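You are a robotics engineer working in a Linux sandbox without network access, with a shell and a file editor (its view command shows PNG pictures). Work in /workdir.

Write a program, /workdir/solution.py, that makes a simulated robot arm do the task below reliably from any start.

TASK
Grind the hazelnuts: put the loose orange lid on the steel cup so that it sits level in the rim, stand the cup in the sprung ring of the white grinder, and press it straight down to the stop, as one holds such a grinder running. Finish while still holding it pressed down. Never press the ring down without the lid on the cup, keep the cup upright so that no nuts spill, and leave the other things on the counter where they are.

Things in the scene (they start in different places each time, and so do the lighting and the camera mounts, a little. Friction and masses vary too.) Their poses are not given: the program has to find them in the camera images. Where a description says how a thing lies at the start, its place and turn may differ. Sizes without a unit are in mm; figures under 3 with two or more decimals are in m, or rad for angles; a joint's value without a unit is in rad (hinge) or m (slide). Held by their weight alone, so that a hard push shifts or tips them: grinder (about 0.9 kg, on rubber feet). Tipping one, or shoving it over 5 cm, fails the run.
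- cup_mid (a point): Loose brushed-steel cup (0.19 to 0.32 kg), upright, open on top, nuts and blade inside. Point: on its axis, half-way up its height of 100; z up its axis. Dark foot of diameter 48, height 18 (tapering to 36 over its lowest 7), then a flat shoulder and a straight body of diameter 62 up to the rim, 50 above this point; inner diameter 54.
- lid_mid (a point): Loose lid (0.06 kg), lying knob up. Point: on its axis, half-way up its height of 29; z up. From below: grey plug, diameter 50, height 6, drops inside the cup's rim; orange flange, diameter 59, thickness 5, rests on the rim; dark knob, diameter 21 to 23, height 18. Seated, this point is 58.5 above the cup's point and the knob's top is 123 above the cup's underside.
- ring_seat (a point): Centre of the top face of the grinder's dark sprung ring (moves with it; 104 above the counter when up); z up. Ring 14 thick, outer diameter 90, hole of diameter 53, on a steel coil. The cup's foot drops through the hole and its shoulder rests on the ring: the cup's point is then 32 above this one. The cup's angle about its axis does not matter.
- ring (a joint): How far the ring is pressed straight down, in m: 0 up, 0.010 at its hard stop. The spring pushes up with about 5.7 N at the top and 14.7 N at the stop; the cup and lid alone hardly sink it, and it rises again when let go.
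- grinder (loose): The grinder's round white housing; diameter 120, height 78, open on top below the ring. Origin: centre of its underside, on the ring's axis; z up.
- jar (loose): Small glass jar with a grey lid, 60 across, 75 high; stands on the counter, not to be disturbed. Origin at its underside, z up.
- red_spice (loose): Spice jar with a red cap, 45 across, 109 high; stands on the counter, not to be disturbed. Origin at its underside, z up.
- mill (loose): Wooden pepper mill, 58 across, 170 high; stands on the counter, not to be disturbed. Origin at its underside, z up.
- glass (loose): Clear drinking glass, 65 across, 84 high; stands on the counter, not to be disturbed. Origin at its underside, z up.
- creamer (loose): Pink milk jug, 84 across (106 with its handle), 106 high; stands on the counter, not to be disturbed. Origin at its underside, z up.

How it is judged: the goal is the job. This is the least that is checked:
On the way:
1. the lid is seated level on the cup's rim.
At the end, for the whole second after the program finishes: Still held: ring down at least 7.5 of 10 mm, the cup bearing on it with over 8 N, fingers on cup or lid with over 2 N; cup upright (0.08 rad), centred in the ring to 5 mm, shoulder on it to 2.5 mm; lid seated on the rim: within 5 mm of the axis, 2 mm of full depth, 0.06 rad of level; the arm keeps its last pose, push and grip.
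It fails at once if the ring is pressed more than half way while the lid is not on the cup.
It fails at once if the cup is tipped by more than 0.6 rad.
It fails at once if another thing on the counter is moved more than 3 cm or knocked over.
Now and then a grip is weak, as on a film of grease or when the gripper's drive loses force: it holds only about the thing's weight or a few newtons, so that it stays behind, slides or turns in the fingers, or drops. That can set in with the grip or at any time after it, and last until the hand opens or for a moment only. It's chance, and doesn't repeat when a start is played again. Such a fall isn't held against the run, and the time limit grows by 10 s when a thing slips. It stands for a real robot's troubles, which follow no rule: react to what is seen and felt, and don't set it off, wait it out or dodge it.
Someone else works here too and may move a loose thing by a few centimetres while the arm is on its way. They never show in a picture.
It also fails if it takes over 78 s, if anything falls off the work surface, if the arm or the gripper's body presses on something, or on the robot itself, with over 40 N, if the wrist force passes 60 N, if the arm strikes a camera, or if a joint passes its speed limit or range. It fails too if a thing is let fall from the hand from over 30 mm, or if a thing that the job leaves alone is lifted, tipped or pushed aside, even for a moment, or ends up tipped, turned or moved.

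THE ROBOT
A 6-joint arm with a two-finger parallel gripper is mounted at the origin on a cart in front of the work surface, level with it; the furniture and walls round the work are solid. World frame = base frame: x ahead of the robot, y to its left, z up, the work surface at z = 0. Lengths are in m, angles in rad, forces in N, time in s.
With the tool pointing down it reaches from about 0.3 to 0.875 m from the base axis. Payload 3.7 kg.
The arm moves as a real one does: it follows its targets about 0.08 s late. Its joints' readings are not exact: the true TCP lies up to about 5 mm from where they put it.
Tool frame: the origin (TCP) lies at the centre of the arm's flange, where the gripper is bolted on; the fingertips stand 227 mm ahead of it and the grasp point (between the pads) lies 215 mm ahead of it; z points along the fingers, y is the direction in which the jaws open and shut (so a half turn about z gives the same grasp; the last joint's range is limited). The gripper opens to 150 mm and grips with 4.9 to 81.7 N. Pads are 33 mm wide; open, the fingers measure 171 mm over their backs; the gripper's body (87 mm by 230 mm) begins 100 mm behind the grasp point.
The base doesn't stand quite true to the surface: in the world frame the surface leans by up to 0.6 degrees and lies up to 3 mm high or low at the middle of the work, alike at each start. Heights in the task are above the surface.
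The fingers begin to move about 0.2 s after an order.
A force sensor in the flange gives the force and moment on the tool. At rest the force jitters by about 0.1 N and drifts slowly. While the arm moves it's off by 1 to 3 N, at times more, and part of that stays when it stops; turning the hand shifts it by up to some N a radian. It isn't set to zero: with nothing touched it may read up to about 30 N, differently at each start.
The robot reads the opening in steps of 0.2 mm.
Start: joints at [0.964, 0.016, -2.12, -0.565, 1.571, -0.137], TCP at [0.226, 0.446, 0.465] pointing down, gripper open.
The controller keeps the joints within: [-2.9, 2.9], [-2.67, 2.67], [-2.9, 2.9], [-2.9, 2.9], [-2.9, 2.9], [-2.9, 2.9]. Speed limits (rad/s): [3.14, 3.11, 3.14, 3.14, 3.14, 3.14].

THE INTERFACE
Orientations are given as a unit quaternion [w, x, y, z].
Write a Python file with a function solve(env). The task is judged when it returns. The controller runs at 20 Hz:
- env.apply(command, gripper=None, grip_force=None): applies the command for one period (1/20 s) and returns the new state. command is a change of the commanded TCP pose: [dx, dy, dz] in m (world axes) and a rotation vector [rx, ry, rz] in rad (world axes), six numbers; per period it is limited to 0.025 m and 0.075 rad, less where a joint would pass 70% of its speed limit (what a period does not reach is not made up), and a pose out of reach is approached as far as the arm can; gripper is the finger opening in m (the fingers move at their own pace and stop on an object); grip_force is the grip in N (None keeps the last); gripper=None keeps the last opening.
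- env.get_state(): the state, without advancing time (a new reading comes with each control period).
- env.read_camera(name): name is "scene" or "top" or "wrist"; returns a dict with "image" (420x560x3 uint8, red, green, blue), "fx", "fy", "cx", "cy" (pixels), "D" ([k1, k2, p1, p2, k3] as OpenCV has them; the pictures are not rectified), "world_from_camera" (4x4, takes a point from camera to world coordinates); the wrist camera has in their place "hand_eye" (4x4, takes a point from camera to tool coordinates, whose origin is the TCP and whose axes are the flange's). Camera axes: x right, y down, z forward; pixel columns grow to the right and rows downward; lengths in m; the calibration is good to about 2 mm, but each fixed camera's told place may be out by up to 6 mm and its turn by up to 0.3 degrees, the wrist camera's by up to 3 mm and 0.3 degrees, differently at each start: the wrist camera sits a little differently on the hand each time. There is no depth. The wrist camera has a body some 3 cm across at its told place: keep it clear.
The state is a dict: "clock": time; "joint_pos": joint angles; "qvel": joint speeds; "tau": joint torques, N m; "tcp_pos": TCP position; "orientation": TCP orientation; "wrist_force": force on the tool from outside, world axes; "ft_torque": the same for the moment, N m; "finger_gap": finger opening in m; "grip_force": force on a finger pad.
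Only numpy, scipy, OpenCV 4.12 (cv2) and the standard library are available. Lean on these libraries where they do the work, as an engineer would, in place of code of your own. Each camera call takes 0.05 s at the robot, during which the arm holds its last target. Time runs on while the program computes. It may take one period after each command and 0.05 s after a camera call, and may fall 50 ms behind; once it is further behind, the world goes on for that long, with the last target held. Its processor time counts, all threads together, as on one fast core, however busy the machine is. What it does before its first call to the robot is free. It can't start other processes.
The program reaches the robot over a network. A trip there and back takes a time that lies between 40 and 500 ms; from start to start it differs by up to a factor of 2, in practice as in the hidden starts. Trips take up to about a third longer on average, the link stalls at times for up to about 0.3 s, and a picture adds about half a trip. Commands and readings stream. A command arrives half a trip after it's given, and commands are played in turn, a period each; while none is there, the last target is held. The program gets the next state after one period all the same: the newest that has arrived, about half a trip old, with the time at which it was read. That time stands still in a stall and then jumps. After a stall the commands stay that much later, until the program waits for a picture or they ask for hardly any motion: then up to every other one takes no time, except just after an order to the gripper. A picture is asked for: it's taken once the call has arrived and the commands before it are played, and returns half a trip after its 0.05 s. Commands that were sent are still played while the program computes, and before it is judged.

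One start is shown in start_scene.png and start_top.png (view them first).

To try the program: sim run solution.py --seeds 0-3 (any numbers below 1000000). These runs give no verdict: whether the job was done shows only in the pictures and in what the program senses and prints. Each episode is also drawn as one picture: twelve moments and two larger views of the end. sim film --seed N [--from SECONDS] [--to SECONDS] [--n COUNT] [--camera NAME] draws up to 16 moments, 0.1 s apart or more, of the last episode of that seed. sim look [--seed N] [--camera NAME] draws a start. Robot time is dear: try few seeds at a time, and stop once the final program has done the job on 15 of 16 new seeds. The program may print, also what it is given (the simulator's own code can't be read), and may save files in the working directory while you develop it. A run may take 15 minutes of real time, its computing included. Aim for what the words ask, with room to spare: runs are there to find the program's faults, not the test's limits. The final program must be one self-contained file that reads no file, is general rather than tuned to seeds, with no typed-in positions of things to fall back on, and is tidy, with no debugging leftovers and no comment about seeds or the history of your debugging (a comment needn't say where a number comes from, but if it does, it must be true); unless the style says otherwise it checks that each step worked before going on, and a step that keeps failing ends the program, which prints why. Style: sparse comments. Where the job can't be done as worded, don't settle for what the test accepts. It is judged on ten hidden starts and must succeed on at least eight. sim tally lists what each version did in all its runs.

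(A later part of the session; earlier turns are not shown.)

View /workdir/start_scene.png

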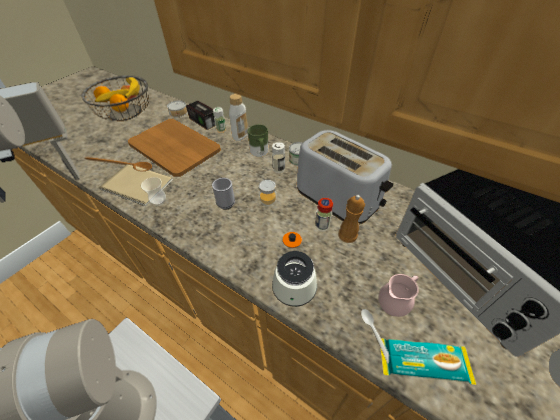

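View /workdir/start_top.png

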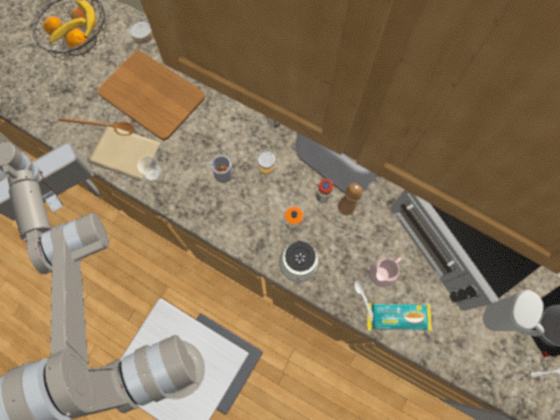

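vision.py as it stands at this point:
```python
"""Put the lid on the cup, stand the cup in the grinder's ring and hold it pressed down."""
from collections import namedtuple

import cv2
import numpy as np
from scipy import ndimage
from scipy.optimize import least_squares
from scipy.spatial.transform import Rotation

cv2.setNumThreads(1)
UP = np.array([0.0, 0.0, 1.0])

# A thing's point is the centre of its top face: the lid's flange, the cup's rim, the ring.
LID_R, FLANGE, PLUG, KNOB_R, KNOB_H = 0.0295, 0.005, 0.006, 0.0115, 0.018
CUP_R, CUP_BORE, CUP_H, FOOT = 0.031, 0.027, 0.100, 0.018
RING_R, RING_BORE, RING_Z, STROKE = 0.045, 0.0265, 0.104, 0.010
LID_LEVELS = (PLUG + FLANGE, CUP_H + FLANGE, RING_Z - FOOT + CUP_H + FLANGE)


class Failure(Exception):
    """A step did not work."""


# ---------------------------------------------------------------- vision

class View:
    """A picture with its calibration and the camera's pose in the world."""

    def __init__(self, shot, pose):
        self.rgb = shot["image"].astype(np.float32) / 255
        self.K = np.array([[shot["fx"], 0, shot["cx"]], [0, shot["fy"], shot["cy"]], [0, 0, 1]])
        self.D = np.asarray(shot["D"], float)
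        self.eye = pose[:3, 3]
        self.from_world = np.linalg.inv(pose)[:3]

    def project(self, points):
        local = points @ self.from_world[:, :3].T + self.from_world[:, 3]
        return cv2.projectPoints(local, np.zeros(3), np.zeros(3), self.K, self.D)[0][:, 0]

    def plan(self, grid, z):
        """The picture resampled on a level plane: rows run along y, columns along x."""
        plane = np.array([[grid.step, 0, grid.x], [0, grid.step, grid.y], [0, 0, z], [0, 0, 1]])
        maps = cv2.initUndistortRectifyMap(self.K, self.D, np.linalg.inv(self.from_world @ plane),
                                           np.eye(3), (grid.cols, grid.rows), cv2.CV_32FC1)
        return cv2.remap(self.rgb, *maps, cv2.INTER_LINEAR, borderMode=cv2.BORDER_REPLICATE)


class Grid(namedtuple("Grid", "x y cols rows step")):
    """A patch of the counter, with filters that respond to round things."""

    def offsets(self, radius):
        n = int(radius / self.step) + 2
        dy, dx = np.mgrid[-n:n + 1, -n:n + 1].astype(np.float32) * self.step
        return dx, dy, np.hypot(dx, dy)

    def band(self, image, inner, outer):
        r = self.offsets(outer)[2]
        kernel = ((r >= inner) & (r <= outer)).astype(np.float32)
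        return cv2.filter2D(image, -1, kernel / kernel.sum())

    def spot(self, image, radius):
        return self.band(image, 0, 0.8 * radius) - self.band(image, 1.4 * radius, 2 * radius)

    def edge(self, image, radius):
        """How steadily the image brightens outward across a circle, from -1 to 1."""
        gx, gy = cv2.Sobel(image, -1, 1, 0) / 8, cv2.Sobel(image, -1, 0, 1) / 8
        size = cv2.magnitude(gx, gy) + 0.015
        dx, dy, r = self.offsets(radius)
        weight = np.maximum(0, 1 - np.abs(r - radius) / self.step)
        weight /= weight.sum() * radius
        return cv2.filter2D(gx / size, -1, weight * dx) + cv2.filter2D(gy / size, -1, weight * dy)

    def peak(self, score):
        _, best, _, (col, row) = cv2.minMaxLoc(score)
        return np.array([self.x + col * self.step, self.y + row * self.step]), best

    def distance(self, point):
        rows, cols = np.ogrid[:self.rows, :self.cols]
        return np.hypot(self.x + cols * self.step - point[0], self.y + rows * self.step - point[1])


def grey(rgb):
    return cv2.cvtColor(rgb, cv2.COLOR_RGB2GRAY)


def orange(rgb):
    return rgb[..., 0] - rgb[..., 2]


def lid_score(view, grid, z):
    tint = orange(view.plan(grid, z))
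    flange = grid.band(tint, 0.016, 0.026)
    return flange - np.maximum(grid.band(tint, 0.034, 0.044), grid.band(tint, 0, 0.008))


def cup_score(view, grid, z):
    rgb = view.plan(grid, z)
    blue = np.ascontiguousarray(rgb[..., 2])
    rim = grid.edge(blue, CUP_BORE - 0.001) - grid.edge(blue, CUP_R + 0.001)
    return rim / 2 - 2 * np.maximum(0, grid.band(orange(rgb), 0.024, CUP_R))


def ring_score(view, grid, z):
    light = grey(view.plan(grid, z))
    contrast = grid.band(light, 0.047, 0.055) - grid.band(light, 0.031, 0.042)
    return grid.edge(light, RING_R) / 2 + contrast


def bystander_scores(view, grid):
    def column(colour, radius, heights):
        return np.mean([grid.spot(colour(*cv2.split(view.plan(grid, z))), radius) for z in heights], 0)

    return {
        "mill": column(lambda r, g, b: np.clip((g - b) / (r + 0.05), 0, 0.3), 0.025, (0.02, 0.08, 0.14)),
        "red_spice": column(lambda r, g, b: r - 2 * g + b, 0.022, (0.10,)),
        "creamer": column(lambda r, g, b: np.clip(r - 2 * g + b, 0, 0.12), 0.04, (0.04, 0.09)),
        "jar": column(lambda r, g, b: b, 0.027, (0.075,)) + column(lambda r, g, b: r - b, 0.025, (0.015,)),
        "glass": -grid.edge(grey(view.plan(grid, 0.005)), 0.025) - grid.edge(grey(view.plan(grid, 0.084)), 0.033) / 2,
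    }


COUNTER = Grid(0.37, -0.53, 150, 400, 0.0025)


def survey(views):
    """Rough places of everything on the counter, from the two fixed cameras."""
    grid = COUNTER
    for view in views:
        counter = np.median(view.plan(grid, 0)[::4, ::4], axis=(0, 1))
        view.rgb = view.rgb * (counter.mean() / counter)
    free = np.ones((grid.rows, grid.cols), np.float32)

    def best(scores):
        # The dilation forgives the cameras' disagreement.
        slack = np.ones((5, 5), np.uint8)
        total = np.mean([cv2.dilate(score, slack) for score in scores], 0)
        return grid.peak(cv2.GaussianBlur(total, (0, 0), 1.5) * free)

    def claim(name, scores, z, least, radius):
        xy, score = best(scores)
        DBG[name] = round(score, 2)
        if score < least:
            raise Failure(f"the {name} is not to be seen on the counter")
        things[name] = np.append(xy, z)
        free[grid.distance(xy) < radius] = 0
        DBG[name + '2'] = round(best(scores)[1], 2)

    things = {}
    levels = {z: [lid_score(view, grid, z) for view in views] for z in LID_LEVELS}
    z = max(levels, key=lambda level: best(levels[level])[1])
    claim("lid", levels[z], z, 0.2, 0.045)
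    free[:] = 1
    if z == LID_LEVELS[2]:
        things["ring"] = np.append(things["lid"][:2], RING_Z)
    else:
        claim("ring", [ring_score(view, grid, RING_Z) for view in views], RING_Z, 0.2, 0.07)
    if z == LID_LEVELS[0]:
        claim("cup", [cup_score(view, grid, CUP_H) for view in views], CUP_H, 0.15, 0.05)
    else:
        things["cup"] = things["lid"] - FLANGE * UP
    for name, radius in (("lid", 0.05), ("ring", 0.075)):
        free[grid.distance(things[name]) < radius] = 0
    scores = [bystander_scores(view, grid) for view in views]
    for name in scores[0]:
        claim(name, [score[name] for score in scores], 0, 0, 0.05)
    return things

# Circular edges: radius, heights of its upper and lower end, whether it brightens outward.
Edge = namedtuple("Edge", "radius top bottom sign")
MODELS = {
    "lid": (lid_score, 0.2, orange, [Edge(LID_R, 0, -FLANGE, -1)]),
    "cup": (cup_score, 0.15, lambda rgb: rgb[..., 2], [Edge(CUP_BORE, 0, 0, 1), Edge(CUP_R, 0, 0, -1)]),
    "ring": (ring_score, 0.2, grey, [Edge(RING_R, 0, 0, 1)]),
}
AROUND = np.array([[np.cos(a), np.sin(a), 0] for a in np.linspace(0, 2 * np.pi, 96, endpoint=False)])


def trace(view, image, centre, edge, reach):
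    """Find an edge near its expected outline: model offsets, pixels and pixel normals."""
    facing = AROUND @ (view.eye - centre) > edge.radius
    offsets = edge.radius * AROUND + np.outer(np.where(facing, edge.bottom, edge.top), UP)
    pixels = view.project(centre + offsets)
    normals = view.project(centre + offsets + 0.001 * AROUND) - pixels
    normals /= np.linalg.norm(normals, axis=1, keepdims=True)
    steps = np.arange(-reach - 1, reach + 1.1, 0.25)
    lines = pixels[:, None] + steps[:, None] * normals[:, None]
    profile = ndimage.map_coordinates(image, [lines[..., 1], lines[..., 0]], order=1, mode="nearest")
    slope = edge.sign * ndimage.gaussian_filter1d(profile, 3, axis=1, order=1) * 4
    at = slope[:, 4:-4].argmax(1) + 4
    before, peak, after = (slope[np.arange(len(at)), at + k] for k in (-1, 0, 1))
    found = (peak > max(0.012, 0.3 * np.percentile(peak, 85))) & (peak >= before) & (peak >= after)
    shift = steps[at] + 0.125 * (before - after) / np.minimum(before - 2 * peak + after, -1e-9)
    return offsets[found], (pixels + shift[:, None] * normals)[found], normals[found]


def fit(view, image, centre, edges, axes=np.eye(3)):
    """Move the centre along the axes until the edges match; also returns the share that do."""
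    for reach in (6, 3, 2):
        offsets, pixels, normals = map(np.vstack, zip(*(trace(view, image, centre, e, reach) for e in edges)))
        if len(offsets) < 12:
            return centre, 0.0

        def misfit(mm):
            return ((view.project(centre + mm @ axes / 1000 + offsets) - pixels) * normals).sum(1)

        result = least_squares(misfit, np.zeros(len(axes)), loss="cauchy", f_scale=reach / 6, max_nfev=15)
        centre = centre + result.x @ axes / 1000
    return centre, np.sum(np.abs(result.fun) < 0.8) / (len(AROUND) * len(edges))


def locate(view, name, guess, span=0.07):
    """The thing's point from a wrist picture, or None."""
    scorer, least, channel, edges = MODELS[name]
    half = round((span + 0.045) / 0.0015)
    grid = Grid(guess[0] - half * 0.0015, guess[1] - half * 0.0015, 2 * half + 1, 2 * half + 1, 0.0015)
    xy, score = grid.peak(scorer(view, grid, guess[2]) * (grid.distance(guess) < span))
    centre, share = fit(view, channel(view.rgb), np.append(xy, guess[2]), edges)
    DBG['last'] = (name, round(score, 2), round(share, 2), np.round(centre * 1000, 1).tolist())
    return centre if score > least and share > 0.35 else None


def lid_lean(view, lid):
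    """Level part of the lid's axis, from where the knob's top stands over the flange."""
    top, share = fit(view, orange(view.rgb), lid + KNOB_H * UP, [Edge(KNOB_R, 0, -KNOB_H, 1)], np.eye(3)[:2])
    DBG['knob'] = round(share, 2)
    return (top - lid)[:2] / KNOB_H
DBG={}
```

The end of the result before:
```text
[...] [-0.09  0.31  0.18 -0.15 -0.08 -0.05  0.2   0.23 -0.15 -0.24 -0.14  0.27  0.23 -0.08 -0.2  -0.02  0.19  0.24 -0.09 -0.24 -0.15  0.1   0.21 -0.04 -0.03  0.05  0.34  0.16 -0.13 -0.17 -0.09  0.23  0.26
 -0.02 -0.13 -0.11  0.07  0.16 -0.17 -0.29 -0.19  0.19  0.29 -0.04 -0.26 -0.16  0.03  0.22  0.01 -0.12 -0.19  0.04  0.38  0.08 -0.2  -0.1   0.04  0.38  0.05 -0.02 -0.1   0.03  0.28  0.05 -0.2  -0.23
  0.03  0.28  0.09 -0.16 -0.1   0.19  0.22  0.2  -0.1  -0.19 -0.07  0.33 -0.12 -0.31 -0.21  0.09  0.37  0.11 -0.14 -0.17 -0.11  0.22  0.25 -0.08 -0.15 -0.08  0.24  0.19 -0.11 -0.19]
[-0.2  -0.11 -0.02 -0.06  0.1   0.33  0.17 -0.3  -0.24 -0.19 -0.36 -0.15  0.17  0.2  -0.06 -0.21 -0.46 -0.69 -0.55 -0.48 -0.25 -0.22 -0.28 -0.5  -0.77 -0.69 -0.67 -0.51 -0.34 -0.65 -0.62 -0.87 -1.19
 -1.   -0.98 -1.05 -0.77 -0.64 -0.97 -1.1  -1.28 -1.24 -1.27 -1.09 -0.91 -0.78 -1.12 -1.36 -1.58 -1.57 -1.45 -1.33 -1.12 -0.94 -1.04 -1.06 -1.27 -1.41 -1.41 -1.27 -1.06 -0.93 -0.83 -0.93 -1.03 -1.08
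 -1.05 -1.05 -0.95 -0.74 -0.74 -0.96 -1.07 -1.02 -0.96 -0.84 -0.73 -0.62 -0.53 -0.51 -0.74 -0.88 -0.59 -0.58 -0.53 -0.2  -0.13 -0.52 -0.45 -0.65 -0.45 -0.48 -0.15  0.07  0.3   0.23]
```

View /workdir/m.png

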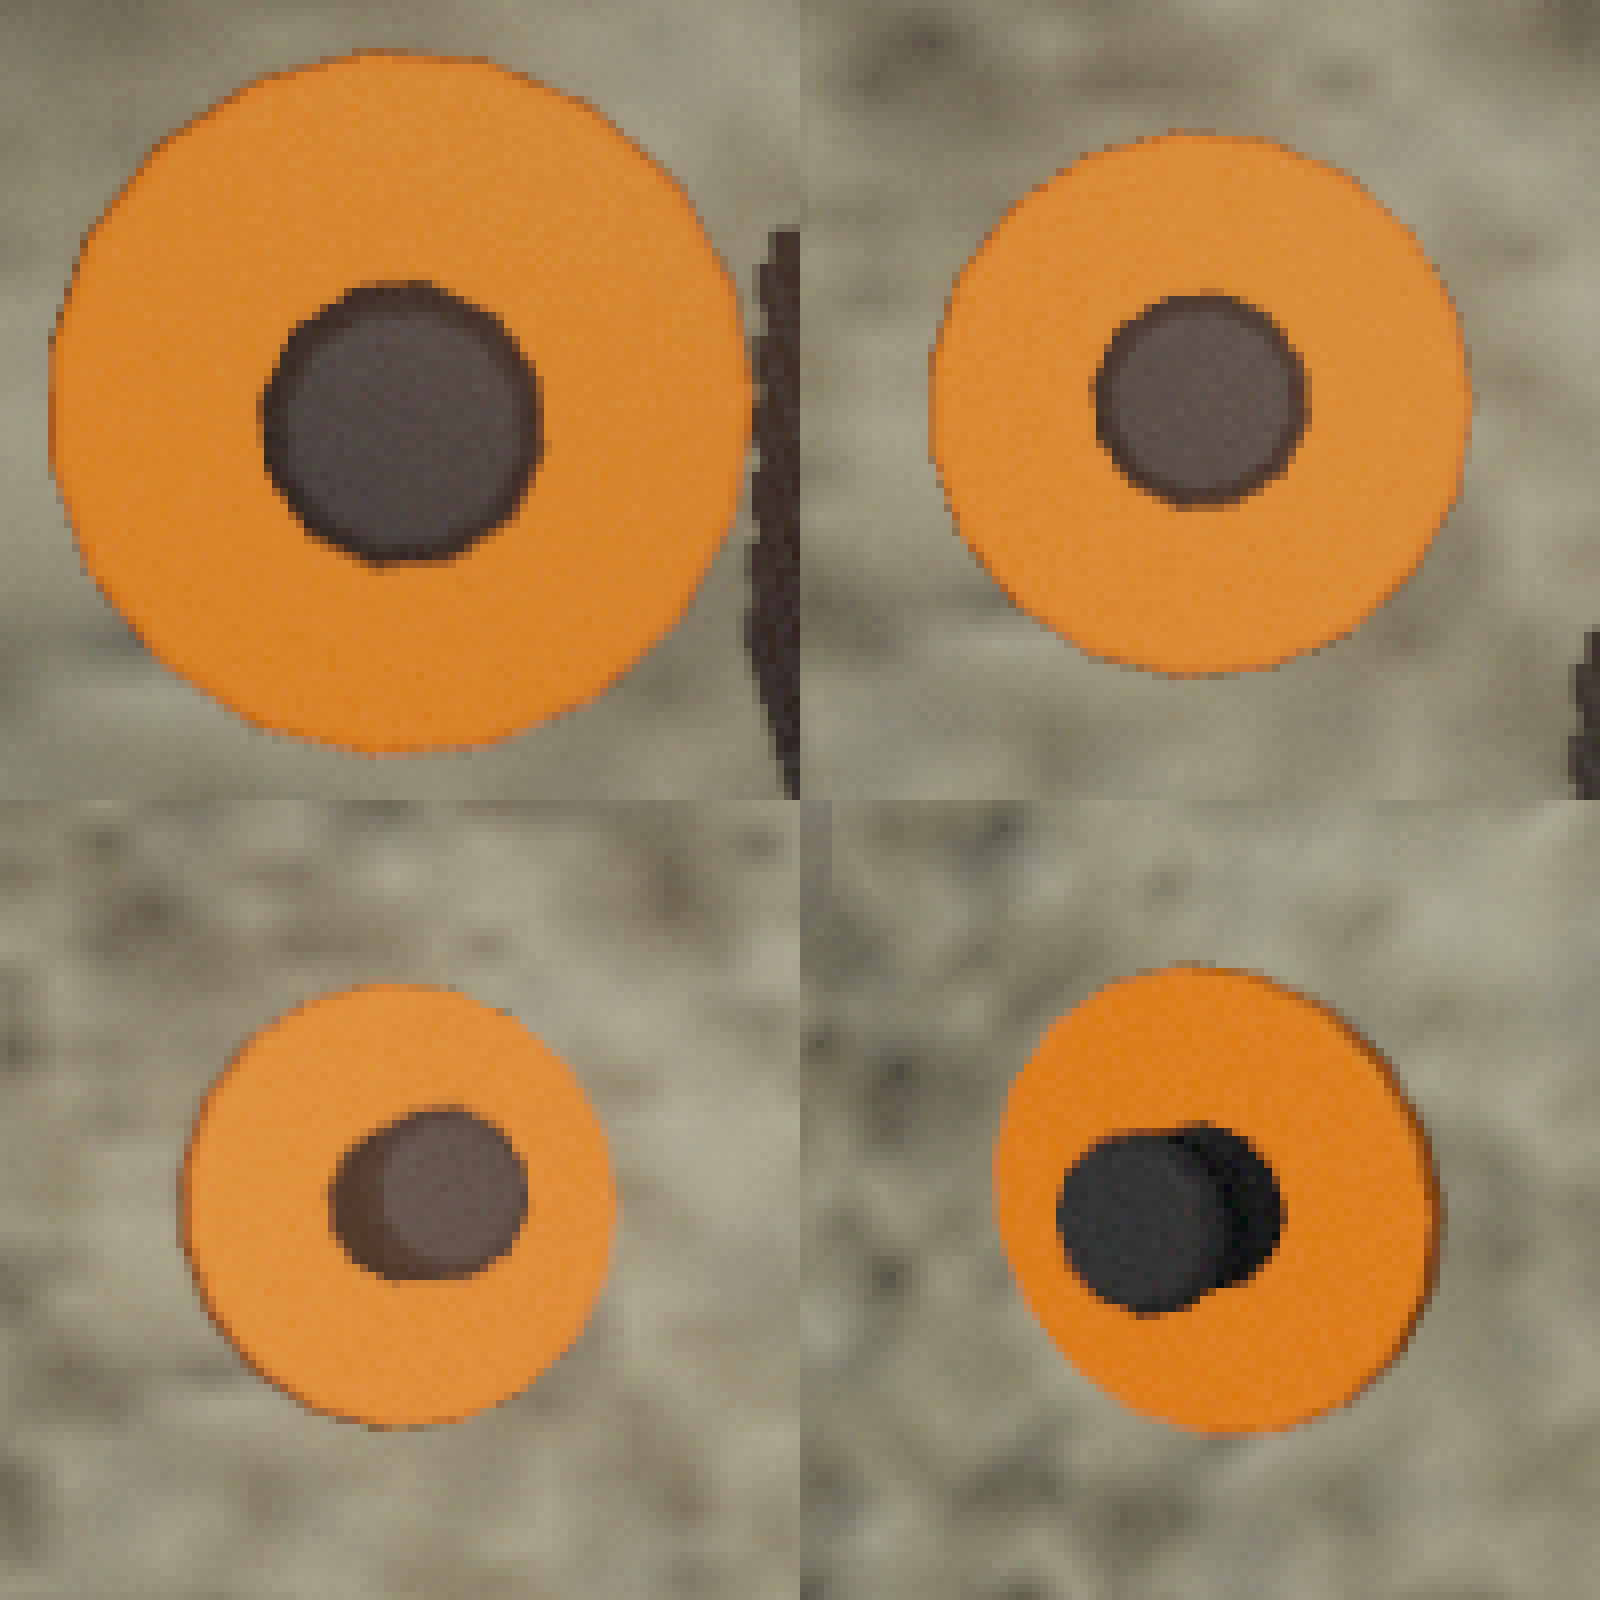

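```bash
cd /workdir; cat > t4.py <<'E'
from vision import *
import pickle,time
np.set_printoptions(linewidth=200,precision=2,suppress=True)
l,p=pickle.load(open('p2.pkl','rb'))
def V(k):
    s,d=p[k];T=np.eye(4);T[:3,:3]=Rotation.from_quat(s['orientation'],scalar_first=True).as_matrix();T[:3,3]=s['tcp_pos']
    return View(d['wrist'],T@d['wrist']['hand_eye'])
def bundle(ks,ch,c,e,far=False):
  x=np.r_[c,e.radius]
  for it in range(3):
    T=[]
    for k in ks:
        v=V(k);o,px,n=trace(v,ch(v.rgb),x[:3],e._replace(radius=x[3]),3)
        m=(o@(v.eye-x[:3])<0.012*x[3]) if far else np.ones(len(o),bool)
        T.append((v,o[m]/x[3],px[m],n[m]))
    f=lambda x:np.concatenate([((v.project(x[:3]+o*x[3])-px)*n).sum(1) for v,o,px,n in T])
    r=least_squares(f,x,loss='soft_l1',f_scale=.4,x_scale=.001);x=r.x
  print(x*1000,np.std(r.fun));return x
for ks in([1,2,3,4],[0,1,2,3,4,6]):
  for b in(0,-.002,-.004): bundle(ks,orange,[.594,.0625,.008],Edge(.029,0,b,-1))
  bundle(ks,orange,[.594,.0625,.025],Edge(.011,0,0,1),True)
bundle([0,1,2,4],grey,[.571,.219,.1],Edge(.045,0,0,1))
E
python3 t4.py
```

```text
[593.71  62.92   8.22  29.16] 0.48071402455387147
[593.72  62.93   8.8   29.07] 0.5047335424084052
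[593.73  62.93   9.2   29.  ] 0.5412465198359625
[593.7   63.01  24.38  10.92] 0.5121834411536298
[593.48  63.54  10.73  28.94] 0.9175895768229553
[593.48  63.55  11.49  28.81] 0.9442363258004928
[593.48  63.56  12.27  28.69] 0.9697419694895028
[593.61  63.21  24.99  10.87] 0.7818277233057123
[570.78 218.09 101.88  44.7 ] 0.6150086522402093
```

```bash
cd /workdir; python3 - <<'E'
import re
s=open('vision.py').read()
s=s[:s.index('# Circular edges')]
s=re.sub(r".*DBG.*\n","",s)
s=s.replace("LID_R, FLANGE, PLUG, KNOB_R, KNOB_H = 0.0295, 0.005, 0.006, 0.0115, 0.018","LID_R, FLANGE, PLUG, KNOB_H = 0.0295, 0.005, 0.006, 0.018")
s=s.replace("RING_R, RING_BORE, RING_Z, STROKE = 0.045, 0.0265, 0.104, 0.010","RING_R, RING_Z, STROKE = 0.045, 0.104, 0.010")
s=s.replace("LID_LEVELS = (PLUG + FLANGE, CUP_H + FLANGE, RING_Z - FOOT + CUP_H + FLANGE)","""ON_COUNTER, ON_CUP, ON_GRINDER = PLUG + FLANGE, CUP_H + FLANGE, RING_Z - FOOT + CUP_H + FLANGE
CYLINDERS = {  # radius, height
    "cup": [(CUP_R, CUP_H)], "ring": [(0.06, 0.078), (RING_R, RING_Z)],
    "mill": [(0.029, 0.170)], "red_spice": [(0.023, 0.109)], "creamer": [(0.052, 0.106)],
    "jar": [(0.03, 0.075)], "glass": [(0.033, 0.084)],
}""")
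s=s.replace("for z in LID_LEVELS}","for z in (ON_COUNTER, ON_CUP, ON_GRINDER)}").replace("LID_LEVELS[2]","ON_GRINDER").replace("LID_LEVELS[0]","ON_COUNTER")
s=s.replace('''claim("lid", levels[z], z, 0.2, 0.045)
    free[:] = 1
''','''claim("lid", levels[z], z, 0.3, 0)
''').replace("RING_Z, 0.2, 0.07)","RING_Z, 0.3, 0.07)").replace("CUP_H, 0.15, 0.05)","CUP_H, 0.4, 0.05)")
s=s.replace('''        "glass": -grid.edge(grey(view.plan(grid, 0.005)), 0.025) - grid.edge(grey(view.plan(grid, 0.084)), 0.033) / 2,
''','''        "glass": -grid.edge(grey(view.plan(grid, 0.005)), 0.025)
                 - grid.edge(grey(view.plan(grid, 0.084)), 0.033) / 2,
''')
s+='''
# A round edge as it shows in pictures: radius, depth of its side wall, 1 if it brightens outward.
Edge = namedtuple("Edge", "radius wall sign")
Model = namedtuple("Model", "score least channel edges reach")
MODELS = {
    "lid": Model(lid_score, 0.12, orange, [Edge(0.0291, 0.002, -1)], 11),
    "cup": Model(cup_score, 0.25, lambda rgb: rgb[..., 2], [Edge(CUP_BORE, 0, 1), Edge(CUP_R, 0, -1)], 5),
    "ring": Model(ring_score, 0.22, grey, [Edge(0.0447, 0, 1)], 5),
}
KNOB_HEAD, KNOB_HEAD_Z = Edge(0.0109, None, 1), 0.016
AROUND = np.array([[np.cos(a), np.sin(a), 0] for a in np.linspace(0, 2 * np.pi, 96, endpoint=False)])


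def trace(view, image, centre, edge, reach):
    """Find an edge near its expected outline: model offsets, pixels and pixel normals."""
    facing = AROUND @ (view.eye - centre) > edge.radius
    offsets = edge.radius * AROUND - np.outer(facing * (edge.wall or 0), UP)
    pixels = view.project(centre + offsets)
    normals = view.project(centre + offsets + 0.001 * AROUND) - pixels
    normals /= np.linalg.norm(normals, axis=1, keepdims=True)
    steps = np.arange(-reach - 1, reach + 1.1, 0.25)
    lines = pixels[:, None] + steps[:, None] * normals[:, None]
    profile = ndimage.map_coordinates(image, [lines[..., 1], lines[..., 0]], order=1, mode="nearest")
    slope = edge.sign * ndimage.gaussian_filter1d(profile, 3, axis=1, order=1) * 4
    at = slope[:, 4:-4].argmax(1) + 4
    before, peak, after = (slope[np.arange(len(at)), at + k] for k in (-1, 0, 1))
    found = (peak > max(0.012, 0.3 * np.percentile(peak, 85))) & (peak >= before) & (peak >= after)
    if edge.wall is None:
        found &= ~facing
    shift = steps[at] + 0.125 * (before - after) / np.minimum(before - 2 * peak + after, -1e-9)
    return offsets[found], (pixels + shift[:, None] * normals)[found], normals[found]


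def fit(view, image, centre, edges, first_reach, axes=np.eye(3)):
    """Move the centre along the axes until the edges match; also returns the share that do."""
    for reach in (first_reach, 4, 2):
        traces = [trace(view, image, centre, edge, reach) for edge in edges]
        offsets, pixels, normals = map(np.vstack, zip(*traces))
        if len(offsets) < 10:
            return centre, 0.0

        def misfit(mm):
            return ((view.project(centre + mm @ axes / 1000 + offsets) - pixels) * normals).sum(1)

        result = least_squares(misfit, np.zeros(len(axes)), loss="cauchy", f_scale=reach / 5, max_nfev=20)
        centre = centre + result.x @ axes / 1000
    return centre, np.sum(np.abs(result.fun) < 0.8) / (len(AROUND) * len(edges))


def locate(view, name, guess, span=0.07):
    """The thing's point from a wrist picture, sought within a span of the guess."""
    model = MODELS[name]
    step = 0.0015
    half = round((span + 0.05) / step)
    grid = Grid(guess[0] - half * step, guess[1] - half * step, 2 * half + 1, 2 * half + 1, step)
    xy, score = grid.peak(model.score(view, grid, guess[2]) * (grid.distance(guess) < span))
    centre, share = fit(view, model.channel(view.rgb), np.append(xy, guess[2]), model.edges, model.reach)
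    print("   .", name, round(score, 2), round(share, 2), np.round(centre * 1000, 1))  # DBG
    if score < model.least or share < 0.3:
        raise Failure(f"the wrist camera does not find the {name}")
    return centre


def lid_lean(view, lid):
    """Level part of the lid's axis, from where the knob's head stands over the flange."""
    head, share = fit(view, orange(view.rgb), lid + KNOB_HEAD_Z * UP, [KNOB_HEAD], 8, np.eye(3)[:2])
    print("   . lean", ((head - lid)[:2] / KNOB_HEAD_Z).round(3), round(share, 2))  # DBG
    return (head - lid)[:2] / KNOB_HEAD_Z


# ---------------------------------------------------------------- clearance

# A pose is (x, y, z, yaw, tilt) of the grasp point; tilt leans the hand back about the jaws' axis.
GRASP, TIP, PAD = 0.215, 0.227, 0.0165
TILTS, USUAL_TILT = (0.12, 0.25, 0.35, 0.45), 0.25
YAWS = np.linspace(-1.2, 1.2, 13)
ROOM = 0.018
# Keep-out zones of the fixed furniture (wall cabinet, back row, oven): normal, offset, lowest z, highest z.
FURNITURE = (((1, 0), 0.662, 0.365, 9), ((1, 0), 0.73, -9, 0.22), ((0.87, -0.49), 0.79, -9, 0.3))


def attitude(poses):
    poses = np.asarray(poses)
    angles = np.stack([poses[..., 3], -poses[..., 4], np.full_like(poses[..., 3], np.pi)], -1)
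    return Rotation.from_euler("ZYX", angles)


def lattice(*axes):
    return np.stack(np.meshgrid(*axes), -1).reshape(-1, 3)


def hand_points(gap):
    """Points on the hand and wrist, in tool axes about the grasp point."""
    back = gap / 2 + 0.011
    parts = [
        lattice([-PAD, 0, PAD], [-back, back], np.linspace(0.125, TIP, 6)),
        lattice([-0.026, 0.027], np.linspace(-0.115, 0.115, 13), [0.01, 0.085, 0.115]),
        lattice([0], [-0.115, 0.115], [0.01, 0.115]),
        lattice([-0.065, -0.045], [-0.015, 0.015], [0.09, 0.118]),
        lattice([0.063, 0.094], [-0.016, 0.016], [0.003, 0.036]),
        0.032 * AROUND[::12], 0.032 * AROUND[::12] - 0.115 * UP,
    ]
    return np.vstack(parts) - GRASP * UP


def clearance(poses, gap, cylinders, hang=0.0):
    """Least distance from the hand, and a load hanging below it, to any obstacle; one per pose."""
    points = np.einsum("nij,mj->nmi", attitude(poses).as_matrix(), hand_points(gap))
    if hang:
        load = CUP_R * AROUND[::8] - hang * UP
        points = np.concatenate([points, np.broadcast_to(load, (len(poses), *load.shape))], 1)
    x, y, z = np.moveaxis(points + poses[:, None, :3], -1, 0)
    gaps = [np.maximum(np.hypot(x - cx, y - cy) - radius, z - top) for cx, cy, radius, top in cylinders]
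    gaps += [np.maximum(offset - nx * x - ny * y, np.maximum(low - z, z - high))
             for (nx, ny), offset, low, high in FURNITURE]
    return np.min(gaps, axis=(0, 2))


def heel(tilt):
    """The fingertips' lowest edge: how far behind and below the grasp point it lies."""
    c, s = np.cos(tilt), np.sin(tilt)
    return PAD * c - (TIP - GRASP) * s, (TIP - GRASP) * c + PAD * s


def heading(yaw):
    return np.array([np.cos(yaw), np.sin(yaw), 0])


def at_height(pose, z):
    return np.r_[pose[:2], z, pose[3:]]


def apart(a, b):
    return np.linalg.norm((a - b)[:2])


# ---------------------------------------------------------------- motion

DT = 0.05


def trajectory(waypoints, speed):
    """One pose per period along the waypoints, with the corners and ends rounded off."""
    waypoints = np.array(waypoints)
    legs = np.diff(waypoints, axis=0)
    spans = np.maximum(np.linalg.norm(legs[:, :3], axis=1) / speed, np.abs(legs[:, 3:]) @ [1.1, 2.0])
    times = np.r_[0, np.cumsum(spans + 1e-6)]
    window = np.hanning(int(np.clip(6 + 12 * times[-1], 7, 13)))[1:-1]
    ticks = np.arange(1 - len(window), times[-1] / DT + len(window)) * DT
    columns = [np.convolve(np.interp(ticks, times, c), window / window.sum(), "valid") for c in waypoints.T]
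    return np.column_stack(columns)[1:]


class Arm:
    def __init__(self, env):
        self.env = env
        self.state = env.get_state()
        turn = self.measured_attitude()
        self.pose = np.r_[self.measured(), turn.as_euler("ZYX")[0], 0.0]
        self.tcp, self.turn = self.state["tcp_pos"].copy(), turn
        self.rest_force = self.state["wrist_force"].copy()
        self.gap = self.state["finger_gap"]
        self.held_gap = None

    def measured_attitude(self):
        return Rotation.from_quat(self.state["orientation"], scalar_first=True)

    def measured(self):
        return self.state["tcp_pos"] + self.measured_attitude().apply(GRASP * UP)

    def force(self):
        return self.state["wrist_force"] - self.rest_force

    def step(self, pose=None, **jaws):
        if pose is not None:
            self.pose = np.array(pose)
        turn = attitude(self.pose)
        tcp = self.pose[:3] - turn.apply(GRASP * UP)
        self.state = self.env.apply(np.r_[tcp - self.tcp, (turn * self.turn.inv()).as_rotvec()], **jaws)
        self.tcp, self.turn = tcp, turn

    def follow(self, path, watch=True):
        for pose in path:
            self.step(pose)
            if watch and np.linalg.norm(self.force()) > 25:
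                raise Failure("the hand ran into something")
            if watch and self.held_gap and self.state["finger_gap"] < self.held_gap - 0.0025:
                raise Failure("the load slipped out of the fingers")

    def move(self, *waypoints, speed=0.2, watch=True):
        self.follow(trajectory([self.pose, *waypoints], speed), watch)

    def rise(self, distance, **options):
        self.move(self.pose + np.r_[distance * UP, 0, 0], **options)

    def settle(self):
        """Wait until the readings show the arm at rest on its target, and zero the force."""
        forces = []
        for _ in range(24):
            clock = self.state["clock"]
            self.step()
            still = np.abs(self.state["qvel"]).max() < 0.012
            if not still or np.linalg.norm(self.measured() - self.pose[:3]) > 0.002:
                forces = []
            elif self.state["clock"] > clock:
                forces.append(self.state["wrist_force"])
            if len(forces) == 2:
                self.rest_force = np.mean(forces, 0)
                return

    def look(self, settle=True):
        if settle:
            self.settle()
        shot = self.env.read_camera("wrist")
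        self.state = self.env.get_state()
        flange = np.eye(4)
        flange[:3, :3], flange[:3, 3] = self.measured_attitude().as_matrix(), self.state["tcp_pos"]
        if settle:
            # Take the reading as the truth about where the last command has put the hand.
            sag = self.measured() - self.pose[:3]
            self.pose[:3] += sag
            self.tcp = self.tcp + sag
        return View(shot, flange @ shot["hand_eye"])

    def feel_down(self, lowest, force, speed=0.014, lead=0.003):
        """Sink until pushed back with this force; returns that height, or None at the lowest."""
        waited = 0
        while waited < 8:
            z = self.measured()[2]
            if self.force()[2] > force:
                return z
            goal = min(self.pose[2], max(self.pose[2] - speed * DT, z - lead, lowest))
            waited = waited + 1 if goal > self.pose[2] - 1e-5 and goal <= lowest else 0
            self.follow([at_height(self.pose, goal)])
            if self.state["clock"] > 90:
                break
        return None

    def set_jaws(self, gap, force=None, wait=True):
        self.gap, self.held_gap = gap, None
        self.step(gripper=gap, grip_force=force)
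        for _ in range(40 if wait else 0):
            if abs(self.state["finger_gap"] - gap) < 0.003:
                return
            self.step()
        if wait:
            raise Failure("the fingers do not reach their opening")

    def grip(self, width, force):
        """Close on a thing of this width; True if the fingers stop on it."""
        start = self.state["finger_gap"]
        self.step(gripper=0.0, grip_force=force)
        readings = {}
        for _ in range(40):
            self.step()
            readings[self.state["clock"]] = self.state["finger_gap"]
            last = list(readings.values())[-4:]
            if len(last) == 4 and np.ptp(last) < 0.0005 and last[-1] < start - 0.003:
                break
        self.gap = self.held_gap = self.state["finger_gap"]
        return abs(self.gap - width) < 0.004


# ---------------------------------------------------------------- the job

TRIES = 4
KNOB_GAP, CUP_GAP = 0.037, 0.078
CUP_GRIP = 0.040  # grasp point below the lid's flange
TRAVEL, CUP_TRAVEL, OVER_GRINDER = 0.157, 0.192, 0.238
PRESS_FORCE = 19.0


class Job:
    def __init__(self, env):
        self.env = env
        self.arm = Arm(env)
        self.home = self.arm.pose.copy()
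        self.things = {}
        self.floor = 0.0
        self.bias = np.zeros(3)
        self.rest_spots = {}

    def say(self, text):
        print(f"{self.arm.state['clock']:5.1f} s  {text}")

    def survey(self):
        shots = [self.env.read_camera(name) for name in ("top", "scene")]
        self.things = survey([View(shot, shot["world_from_camera"]) for shot in shots])
        print({k: np.round(v, 3).tolist() for k, v in self.things.items()})  # DBG
        return self.things["lid"][2]

    def obstacles(self, without=()):
        return [(*self.things[name][:2], radius, self.floor + top)
                for name, parts in CYLINDERS.items() if name not in without for radius, top in parts]

    def stance(self, sites, gap, tilts=TILTS, without=()):
        """One tilt, and a yaw for each site (point, lowest, highest), that leave the hand most room."""
        options = []
        for tilt in tilts:
            yaws, rooms, worth = [], [], -0.02 * abs(tilt - USUAL_TILT)
            for point, low, high in sites:
                poses = np.array([[*point[:2], self.floor + z, yaw, tilt]
                                  for yaw in YAWS for z in (low, (low + high) / 2, high)])
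                room = clearance(poses, gap, self.obstacles(without)).reshape(len(YAWS), -1).min(1)
                merit = np.minimum(room, ROOM) + np.minimum(room, 0.006) - 0.003 * np.abs(YAWS)
                yaws.append(YAWS[merit.argmax()])
                rooms.append(room[merit.argmax()])
                worth += merit.max()
            options.append((worth, min(rooms), tilt, yaws))
        _, room, tilt, yaws = max(options)
        print("   . stance", round(room, 3), tilt, np.round(yaws, 1))  # DBG
        if room < -0.004:
            raise Failure("there is no room for the hand")
        return tilt, yaws

    def travel(self, goal, height, speed=0.35, hang=0.0, without=()):
        """Up, across and down, keeping toward the counter's front where the straight way is tight."""
        start = self.arm.pose
        if apart(start, goal) < 0.012 and np.allclose(start[3:], goal[3:]):
            return self.arm.move(goal)
        top = self.floor + height
        a, b = at_height(start, max(top, start[2])), at_height(goal, max(top, goal[2]))
        routes = []
        for lane in (1.0, 0.58, 0.55, 0.52, 0.48):
            vias = [np.r_[min(p[0], lane), p[1:3], q[3:]] for p, q in ((a, a), (b, b))]
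            path = trajectory([start, a, *vias, b, goal], speed)
            room = clearance(path[::2], self.arm.gap, self.obstacles(without), hang)
            routes.append((np.maximum(0, 0.012 - room).max() + 0.0001 * len(path), lane, room.min(), path))
            if room.min() > 0.012:
                break
        _, lane, room, path = min(routes, key=lambda route: route[0])
        print("   . route", lane, round(room, 3), len(path))  # DBG
        self.arm.follow(path)

    def see(self, view, name, span=0.07):
        """Update a thing's place; returns how far it is from where it was thought to be."""
        before = self.things[name]
        self.things[name] = locate(view, name, before, span)
        return apart(self.things[name], before)

    def over(self, point, z, yaw, tilt):
        """The pose that centres the jaws on a point seen by the wrist camera."""
        return np.r_[point[:2] - self.bias[1] * heading(yaw - np.pi / 2)[:2], z, yaw, tilt]

    def carried(self, view, offset):
        """Where the lid is now relative to the hand, in tool axes."""
        turn = attitude(self.arm.pose)
        hand = self.arm.measured()
        lid = locate(view, "lid", hand + turn.apply(offset), 0.03)
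        return turn.inv().apply(lid - hand), lid

    def lift_off(self, lid):
        """Lift a little and see that the lid came along; returns its offset, or None after putting it back."""
        arm = self.arm
        gripped = arm.pose.copy()
        arm.rise(0.012, speed=0.06, watch=False)
        view = arm.look()
        seen = locate(view, "lid", lid + 0.012 * UP, 0.03)
        lag = lid[2] + arm.pose[2] - gripped[2] - seen[2]
        lid_lean(view, seen)
        print("   . lag", round(lag * 1000, 1), arm.state["finger_gap"], arm.state["grip_force"])  # DBG
        if lag < 0.004 and arm.state["finger_gap"] > arm.held_gap - 0.002:
            return attitude(arm.pose).inv().apply(seen - arm.measured())
        self.say(f"weak grip: it stayed {lag * 1000:.0f} mm behind")
        arm.rise(-max(0, seen[2] - lid[2] - 0.001), speed=0.06, watch=False)
        return None

    def lookout(self, target, distance, height, yaw, tilt, hang, without):
        """A pose beside the target from which the load does not hide it."""
        poses = np.array([np.r_[(target - distance * heading(yaw + turn))[:2], self.floor + height, yaw, tilt]
                          for turn in np.linspace(-1.3, 1.3, 7)])
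        room = clearance(poses, self.arm.gap, self.obstacles(without), hang)
        way = np.linalg.norm(poses[:, :2] - self.arm.pose[:2], axis=1)
        overhang = np.maximum(0, COUNTER.x + 0.06 - poses[:, 0])
        hidden = np.abs(np.linspace(-1.3, 1.3, 7))
        return poses[np.argmin(way + 30 * np.maximum(0, 0.012 - room) + 10 * overhang + 0.06 * hidden)]

    def lid_stance(self):
        lid, cup = self.things["lid"], self.things["cup"]
        sites = [(lid, lid[2] - self.floor + 0.017, TRAVEL), (cup, ON_CUP + 0.017, TRAVEL)]
        tilt, yaws = self.stance(sites, KNOB_GAP)
        return yaws[0], tilt

    def take_lid(self):
        arm = self.arm
        arm.set_jaws(KNOB_GAP, wait=False)
        yaw, tilt = self.lid_stance()
        if apart(arm.pose, self.things["lid"]) > 0.02:
            self.travel(self.over(self.things["lid"], self.floor + TRAVEL, yaw, tilt), TRAVEL)
            self.see(arm.look(), "lid")
            if self.things["lid"][2] < 0.03:
                self.floor = self.things["lid"][2] - ON_COUNTER
            yaw, tilt = self.lid_stance()
        for _ in range(TRIES + 2):
            lid = self.things["lid"]
            drop = heel(tilt)[1]
            near = self.over(lid, lid[2] + KNOB_H + 0.012 + drop, yaw, tilt)
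            self.travel(near, min(TRAVEL, max(near[2], arm.pose[2]) - self.floor))
            if self.see(arm.look(), "lid") > 0.005:
                self.say("the lid has moved")
                arm.move(at_height(arm.pose, self.floor + TRAVEL))
                yaw, tilt = self.lid_stance()
                continue
            lid = self.things["lid"]
            arm.move(self.over(lid, lid[2] + drop + 0.005, yaw, tilt), speed=0.1)
            arm.settle()
            touch = arm.feel_down(lid[2] + drop - 0.007, 2.5)
            print("   . touch", touch and round((touch - lid[2] - drop) * 1000, 1))  # DBG
            if touch is not None:
                arm.move(at_height(arm.pose, touch + 0.0012), watch=False)
            if arm.grip(0.022, 25):
                self.rest_spots["lid"] = lid
                offset = self.lift_off(lid)
                if offset is not None:
                    self.bias[1] = offset[1]
                    self.say("lid in hand")
                    return offset
            arm.set_jaws(KNOB_GAP)
        raise Failure("the lid cannot be picked up")

    def deliver(self, name, offset, height, distance, hang, seat, entry):
        """Carry the load to the cup or ring and lower it until the lid's point is `seat` above it."""
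        arm = self.arm
        without = ("cup",) if name == "ring" else ()
        tilt = arm.pose[4]
        for _ in range(TRIES):
            low = self.things[name][2] - self.floor + seat - attitude(arm.pose).apply(offset)[2]
            _, (yaw,) = self.stance([(self.things[name], low, height)], CUP_GAP, [tilt], ("cup",))
            pose = self.lookout(self.things[name], distance, height, yaw, tilt, hang, without)
            self.travel(pose, height, 0.28, hang, without)
            view = arm.look()
            offset, lid = self.carried(view, offset)
            lid_lean(view, lid)
            if self.see(view, name) > 0.03:
                self.say(f"the {name} has moved")
                continue
            target = self.things[name]
            self.floor = target[2] - CYLINDERS[name][-1][1]
            seated = np.r_[target + seat * UP - attitude(arm.pose).apply(offset), yaw, tilt]
            above = at_height(seated, seated[2] + entry + 0.005)
            across = max(arm.pose[2], above[2] + 0.006)
            arm.move(at_height(arm.pose, across), at_height(above, across), above, speed=0.15)
            arm.settle()
            touch = arm.feel_down(seated[2] - 0.005, 3.0 if name == "cup" else 4.5)
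            print("   . touch", touch and round((touch - seated[2]) * 1000, 1), arm.force().round(1))  # DBG
            if touch is not None:
                arm.move(at_height(arm.pose, touch))
            offset, lid = self.carried(arm.look(settle=False), offset)
            print("   . seat", np.round((lid - target - seat * UP) * 1000, 1), arm.force().round(1))  # DBG
            if touch is not None and lid[2] - target[2] - seat < 0.003:
                self.things["lid"] = lid
                return
            self.say(f"it did not go into the {name}")
            arm.move(at_height(arm.pose, self.floor + height), speed=0.1)
        raise Failure(f"the load does not go into the {name}")

    def lid_sits(self, base, seat, off_axis):
        """Look whether the lid lies level, this high above the base point and on its axis."""
        view = self.arm.look()
        self.see(view, "lid")
        lid = self.things["lid"]
        lean, high = np.linalg.norm(lid_lean(view, lid)), lid[2] - base[2] - seat
        self.say(f"lid {apart(lid, base) * 1000:.1f} mm off the axis, {high * 1000:.1f} mm high, "
                 f"leaning {lean:.3f} rad")
        return lean < 0.06 and abs(high) < 0.004 and apart(lid, base) < off_axis

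    def close_cup(self):
        for _ in range(TRIES):
            offset = self.take_lid()
            self.deliver("cup", offset, TRAVEL, 0.068, 0.028, FLANGE, PLUG)
            self.arm.set_jaws(CUP_GAP)
            if self.lid_sits(self.things["cup"], FLANGE, 0.005):
                return
        raise Failure("the lid does not sit level on the cup")

    def take_cup(self):
        arm = self.arm
        arm.set_jaws(CUP_GAP, wait=False)
        for _ in range(TRIES + 1):
            lid = self.things["lid"]
            if apart(lid, self.things["cup"]) > 0.005:
                self.things["cup"] = lid - FLANGE * UP
            cup = self.things["cup"]
            sites = [(cup, ON_CUP - CUP_GRIP, CUP_TRAVEL), (self.things["ring"], ON_GRINDER - CUP_GRIP, CUP_TRAVEL)]
            tilt, (yaw, _) = self.stance(sites, CUP_GAP, TILTS[1:], ("cup",))
            if apart(arm.pose, cup) > 0.008 or not np.allclose(arm.pose[3:], [yaw, tilt]):
                self.travel(self.over(cup, self.floor + TRAVEL, yaw, tilt), TRAVEL)
                if self.see(arm.look(), "lid") > 0.005:
                    continue
                lid = self.things["lid"]
            grip = self.over(cup, lid[2] - CUP_GRIP, yaw, tilt)
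            arm.move(at_height(grip, max(arm.pose[2] - 0.01, grip[2])), grip, speed=0.15)
            if arm.grip(2 * CUP_R, 45):
                self.rest_spots["cup"] = lid
                offset = self.lift_off(lid)
                if offset is not None:
                    self.say("cup in hand")
                    return offset
            arm.set_jaws(CUP_GAP)
            self.see(arm.look(), "lid")
        raise Failure("the cup cannot be picked up")

    def load_grinder(self):
        offset = self.take_cup()
        self.deliver("ring", offset, CUP_TRAVEL, 0.08, ON_CUP - CUP_GRIP, ON_GRINDER - RING_Z, FOOT)
        self.arm.set_jaws(CUP_GAP)

    def press(self):
        arm = self.arm
        ring = self.things["ring"]
        tilt, (yaw,) = self.stance([(ring, OVER_GRINDER - 0.025, OVER_GRINDER)], 0.0, TILTS, ("cup",))
        self.travel(self.over(ring, self.floor + OVER_GRINDER, yaw, tilt), OVER_GRINDER, 0.2, without=("cup",))
        if not self.lid_sits(ring, ON_GRINDER - RING_Z, 0.012):
            raise Failure("the closed cup does not stand in the ring")
        lid = self.things["lid"]
        arm.set_jaws(0.0, 20)
        behind, below = heel(tilt)
        knob = lid[2] + KNOB_H + below
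        arm.move(self.over(lid + (behind - 0.003) * heading(yaw), knob + 0.005, yaw, tilt), speed=0.1)
        arm.settle()
        touch = arm.feel_down(knob - 0.008, 2.0)
        if touch is None:
            raise Failure("the fingers miss the knob")
        bottom = arm.feel_down(touch - STROKE - 0.01, PRESS_FORCE - 4)
        for _ in range(30):
            arm.step(at_height(arm.pose, arm.pose[2] + np.clip(0.00002 * (arm.force()[2] - PRESS_FORCE), -0.0002, 0.0002)))
        view = arm.look(settle=False)
        sunk = lid[2] - locate(view, "lid", lid - STROKE * UP, 0.03)[2]
        self.say(f"pressing with {arm.force().round(1)} N, hand down {(touch - arm.measured()[2]) * 1000:.1f} mm, lid down {sunk * 1000:.1f} mm, touch {(touch-knob)*1000:.1f}")

    def run(self):
        level = self.survey()
        if level == ON_COUNTER:
            self.close_cup()
        if level != ON_GRINDER:
            self.load_grinder()
        self.press()


def solve(env):
    job = Job(env)
    try:
        job.run()
    except Failure as failure:
        job.say(f"giving up: {failure}")
'''
open('solution.py','w').write(s)
E
cat > mkdev.sh <<'E'
cp solution.py dev.py; cat >> dev.py <<'F'

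_solve=solve
def solve(env):
    import pickle,time,traceback
    log=[];pics=[]
    class W:
        def get_state(s): return env.get_state()
        def apply(s,c,**k):
            r=env.apply(c,**k);log.append((r,np.array(c),k));return r
        def read_camera(s,n):
            r=env.read_camera(n);pics.append((n,env.get_state(),r));return r
    try: _solve(W())
    except Exception: print(traceback.format_exc())
    for i in range(4): W().apply(np.zeros(6))
    W().read_camera('wrist')
    f='logs/%d.pkl'%(time.time()*100%1e7);print(f)
    pickle.dump((log,pics),open(f,'wb'))
F
E
cat > show.py <<'E'
import pickle,sys,cv2,numpy as np
log,pics=pickle.load(open(sys.argv[1],'rb'))
ims=[]
for n,s,r in pics:
    im=r['image'][...,::-1].copy();cv2.putText(im,'%s %.1f'%(n,s['clock']),(5,20),0,.7,(0,255,255),2);ims.append(im)
while len(ims)%4: ims.append(ims[0]*0)
m=np.vstack([np.hstack(ims[i:i+4]) for i in range(0,len(ims),4)]);cv2.imwrite('m.png',cv2.resize(m,None,fx=.85,fy=.85,interpolation=cv2.INTER_AREA))
if len(sys.argv)>2:
  np.set_printoptions(linewidth=200,precision=1,suppress=True)
  c=pics[0][1]['tcp_pos'].copy()
  for s,d,k in log:
    c=c+d[:3]
    if float(sys.argv[2])<s['clock']<float(sys.argv[3]): print('%.2f'%s['clock'],c*1000,s['tcp_pos']*1000,s['wrist_force'],'%.1f %.1f %.3f'%(s['finger_gap']*1000,s['grip_force'],abs(s['qvel']).max()),k or '')
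E
mkdir -p logs; sh mkdev.sh; sim run dev.py --seeds 1
```

```text
seed 1: ran (2.49 s, 0.17 s of it while the program computed)
  peaks (forces smoothed over 0.04 s; joint_speed as a share of its limit): {'wrist_N': 0.11, 'joint_speed': 0.01}
  printed:
    {'lid': [0.6, 0.065, 0.011], 'ring': [0.575, 0.218, 0.104], 'cup': [0.575, -0.338, 0.1], 'mill': [0.672, -0.2, 0.0], 'red_spice': [0.678, -0.105, 0.0], 'creamer': [0.562, -0.458, 0.0], 'jar': [0.68, 0.095, 0.0], 'glass': [0.512, 0.382, 0.0]}
       . stance 0.006 0.25 [0. 0.]
    Traceback (most recent call last):
      File "/workdir/dev.py", line 727, in solve
        try: _solve(W())
             ~~~~~~^^^^^
      File "/workdir/dev.py", line 713, in solve
        job.run()
        ~~~~~~~^^
      File "/workdir/dev.py", line 704, in run
        self.close_cup()
        ~~~~~~~~~~~~~~^^
      File "/workdir/dev.py", line 639, in close_cup
        offset = self.take_lid()
      File "/workdir/dev.py", line 558, in take_lid
        if apart(arm.pose, self.things["lid"]) > 0.02:
           ~~~~~^^^^^^^^^^^^^^^^^^^^^^^^^^^^^^
      File "/workdir/dev.py", line 304, in apart
        return np.linalg.norm((a - b)[:2])
                               ~~^~~
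    ValueError: operands could not be broadcast together with shapes (5,) (3,) 
    
    logs/2194696.pkl
seed 1 drawn, picture: /workdir/pics/film_23_1.png
1 run
```

```bash
cd /workdir; python3 - <<'E'
s=open('solution.py').read()
s=s.replace("np.linalg.norm((a - b)[:2])","np.linalg.norm(a[:2] - b[:2])")
s=s.replace('''    def obstacles(self, without=()):
        return [(*self.things[name][:2], radius, self.floor + top)
                for name, parts in CYLINDERS.items() if name not in without for radius, top in parts]
''','''    def obstacles(self, without=()):
        return [(*self.things[name][:2], radius, self.floor + top)
                for name, parts in CYLINDERS.items() if name not in without for radius, top in parts]
''')
s=s.replace('''                room = clearance(poses, gap, self.obstacles(without)).reshape(len(YAWS), -1).min(1)
''','''                others = [c for c in self.obstacles(without) if apart(np.array(c), point) > 0.02]
                room = clearance(poses, gap, others).reshape(len(YAWS), -1).min(1)
''')
open('solution.py','w').write(s)
E
sh mkdev.sh; sim run dev.py --seeds 1
```

```text
seed 1: ran (93.6 s, 0.19 s of it while the program computed)
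  peaks (forces smoothed over 0.04 s; joint_speed as a share of its limit): {'wrist_N': 19.0, 'joint_speed': 0.3}
  printed:
    {'lid': [0.6, 0.065, 0.011], 'ring': [0.575, 0.218, 0.104], 'cup': [0.575, -0.338, 0.1], 'mill': [0.672, -0.2, 0.0], 'red_spice': [0.678, -0.105, 0.0], 'creamer': [0.562, -0.458, 0.0], 'jar': [0.68, 0.095, 0.0], 'glass': [0.512, 0.382, 0.0]}
       . stance 0.018 0.35 [0.2 0. ]
       . route 1.0 0.033 44
       . lid 0.6 0.85 [593.6  62.5   8.8]
       . stance 0.019 0.25 [0.2 0. ]
       . route 1.0 0.023 18
       . lid 0.5 0.6 [594.   62.2   9.4]
       . touch 1.0
       . lid 0.3 0.7 [596.6  64.2   8.6]
       . lean [0.004 0.002] 0.26
       . lag 12.6 0.017523 2.1759526210371405
      8.4 s  weak grip: it stayed 13 mm behind
       . lid 0.51 0.66 [597.8  64.7   9.2]
       . touch 1.1
       . lid 0.27 0.67 [598.8  66.3  22. ]
       . lean [0.    0.006] 0.31
       . lag -0.4 0.020177999999999998 24.999069571495056
     13.7 s  lid in hand
       . stance 0.018 0.25 [0.]
       . route 1.0 0.02 44
       . lid 0.27 0.67 [ 532.2 -283.7  137.1]
       . lean [0.003 0.007] 0.32
       . cup 0.71 0.96 [ 573.1 -335.9  102. ]
       . touch -0.9 [-0.6 -0.4  5.7]
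       . lid 0.27 0.68 [ 573.4 -336.6  106. ]
       . seat [ 0.3 -0.7 -1. ] [-0.5 -0.5  5.5]
       . lid 0.6 1.0 [ 573.1 -336.6  105.7]
       . lean [-0.008  0.002] 0.62
     20.7 s  lid 0.6 mm off the axis, -1.3 mm high, leaning 0.008 rad
       . stance 0.02 0.25 [0. 0.]
       . lid 0.62 1.0 [ 573.6 -336.6  118.6]
       . lean [-0.016  0.005] 0.59
       . lag -0.3 0.061772999999999995 44.98962451234547
     23.1 s  cup in hand
       . stance 0.04 0.25 [0.]
       . route 1.0 0.023 54
       . lid 0.63 0.99 [523.3 157.  232.8]
       . lean [-0.008  0.007] 0.59
       . ring 0.58 0.8 [571.1 217.9 101. ]
       . touch 0.2 [-1.4 -0.6  4.8]
       . lid 0.62 1.0 [571.  218.1 187.9]
       . seat [-0.1  0.2 -0.1] [1.  0.8 5.6]
       . stance 0.044 0.25 [0.]
       . lid 0.6 1.0 [570.4 218.5 187.6]
       . lean [-0.002  0.007] 0.62
     32.6 s  lid 0.9 mm off the axis, -0.4 mm high, leaning 0.008 rad
       . lid 0.25 0.72 [572.7 219.1 177.7]
     91.8 s  pressing with [-4.5 -0.9 18.5] N, hand down 10.0 mm, lid down 9.8 mm, touch 1.4
    logs/2213199.pkl
seed 1 drawn, picture: /workdir/pics/film_24_1.png
1 run
```

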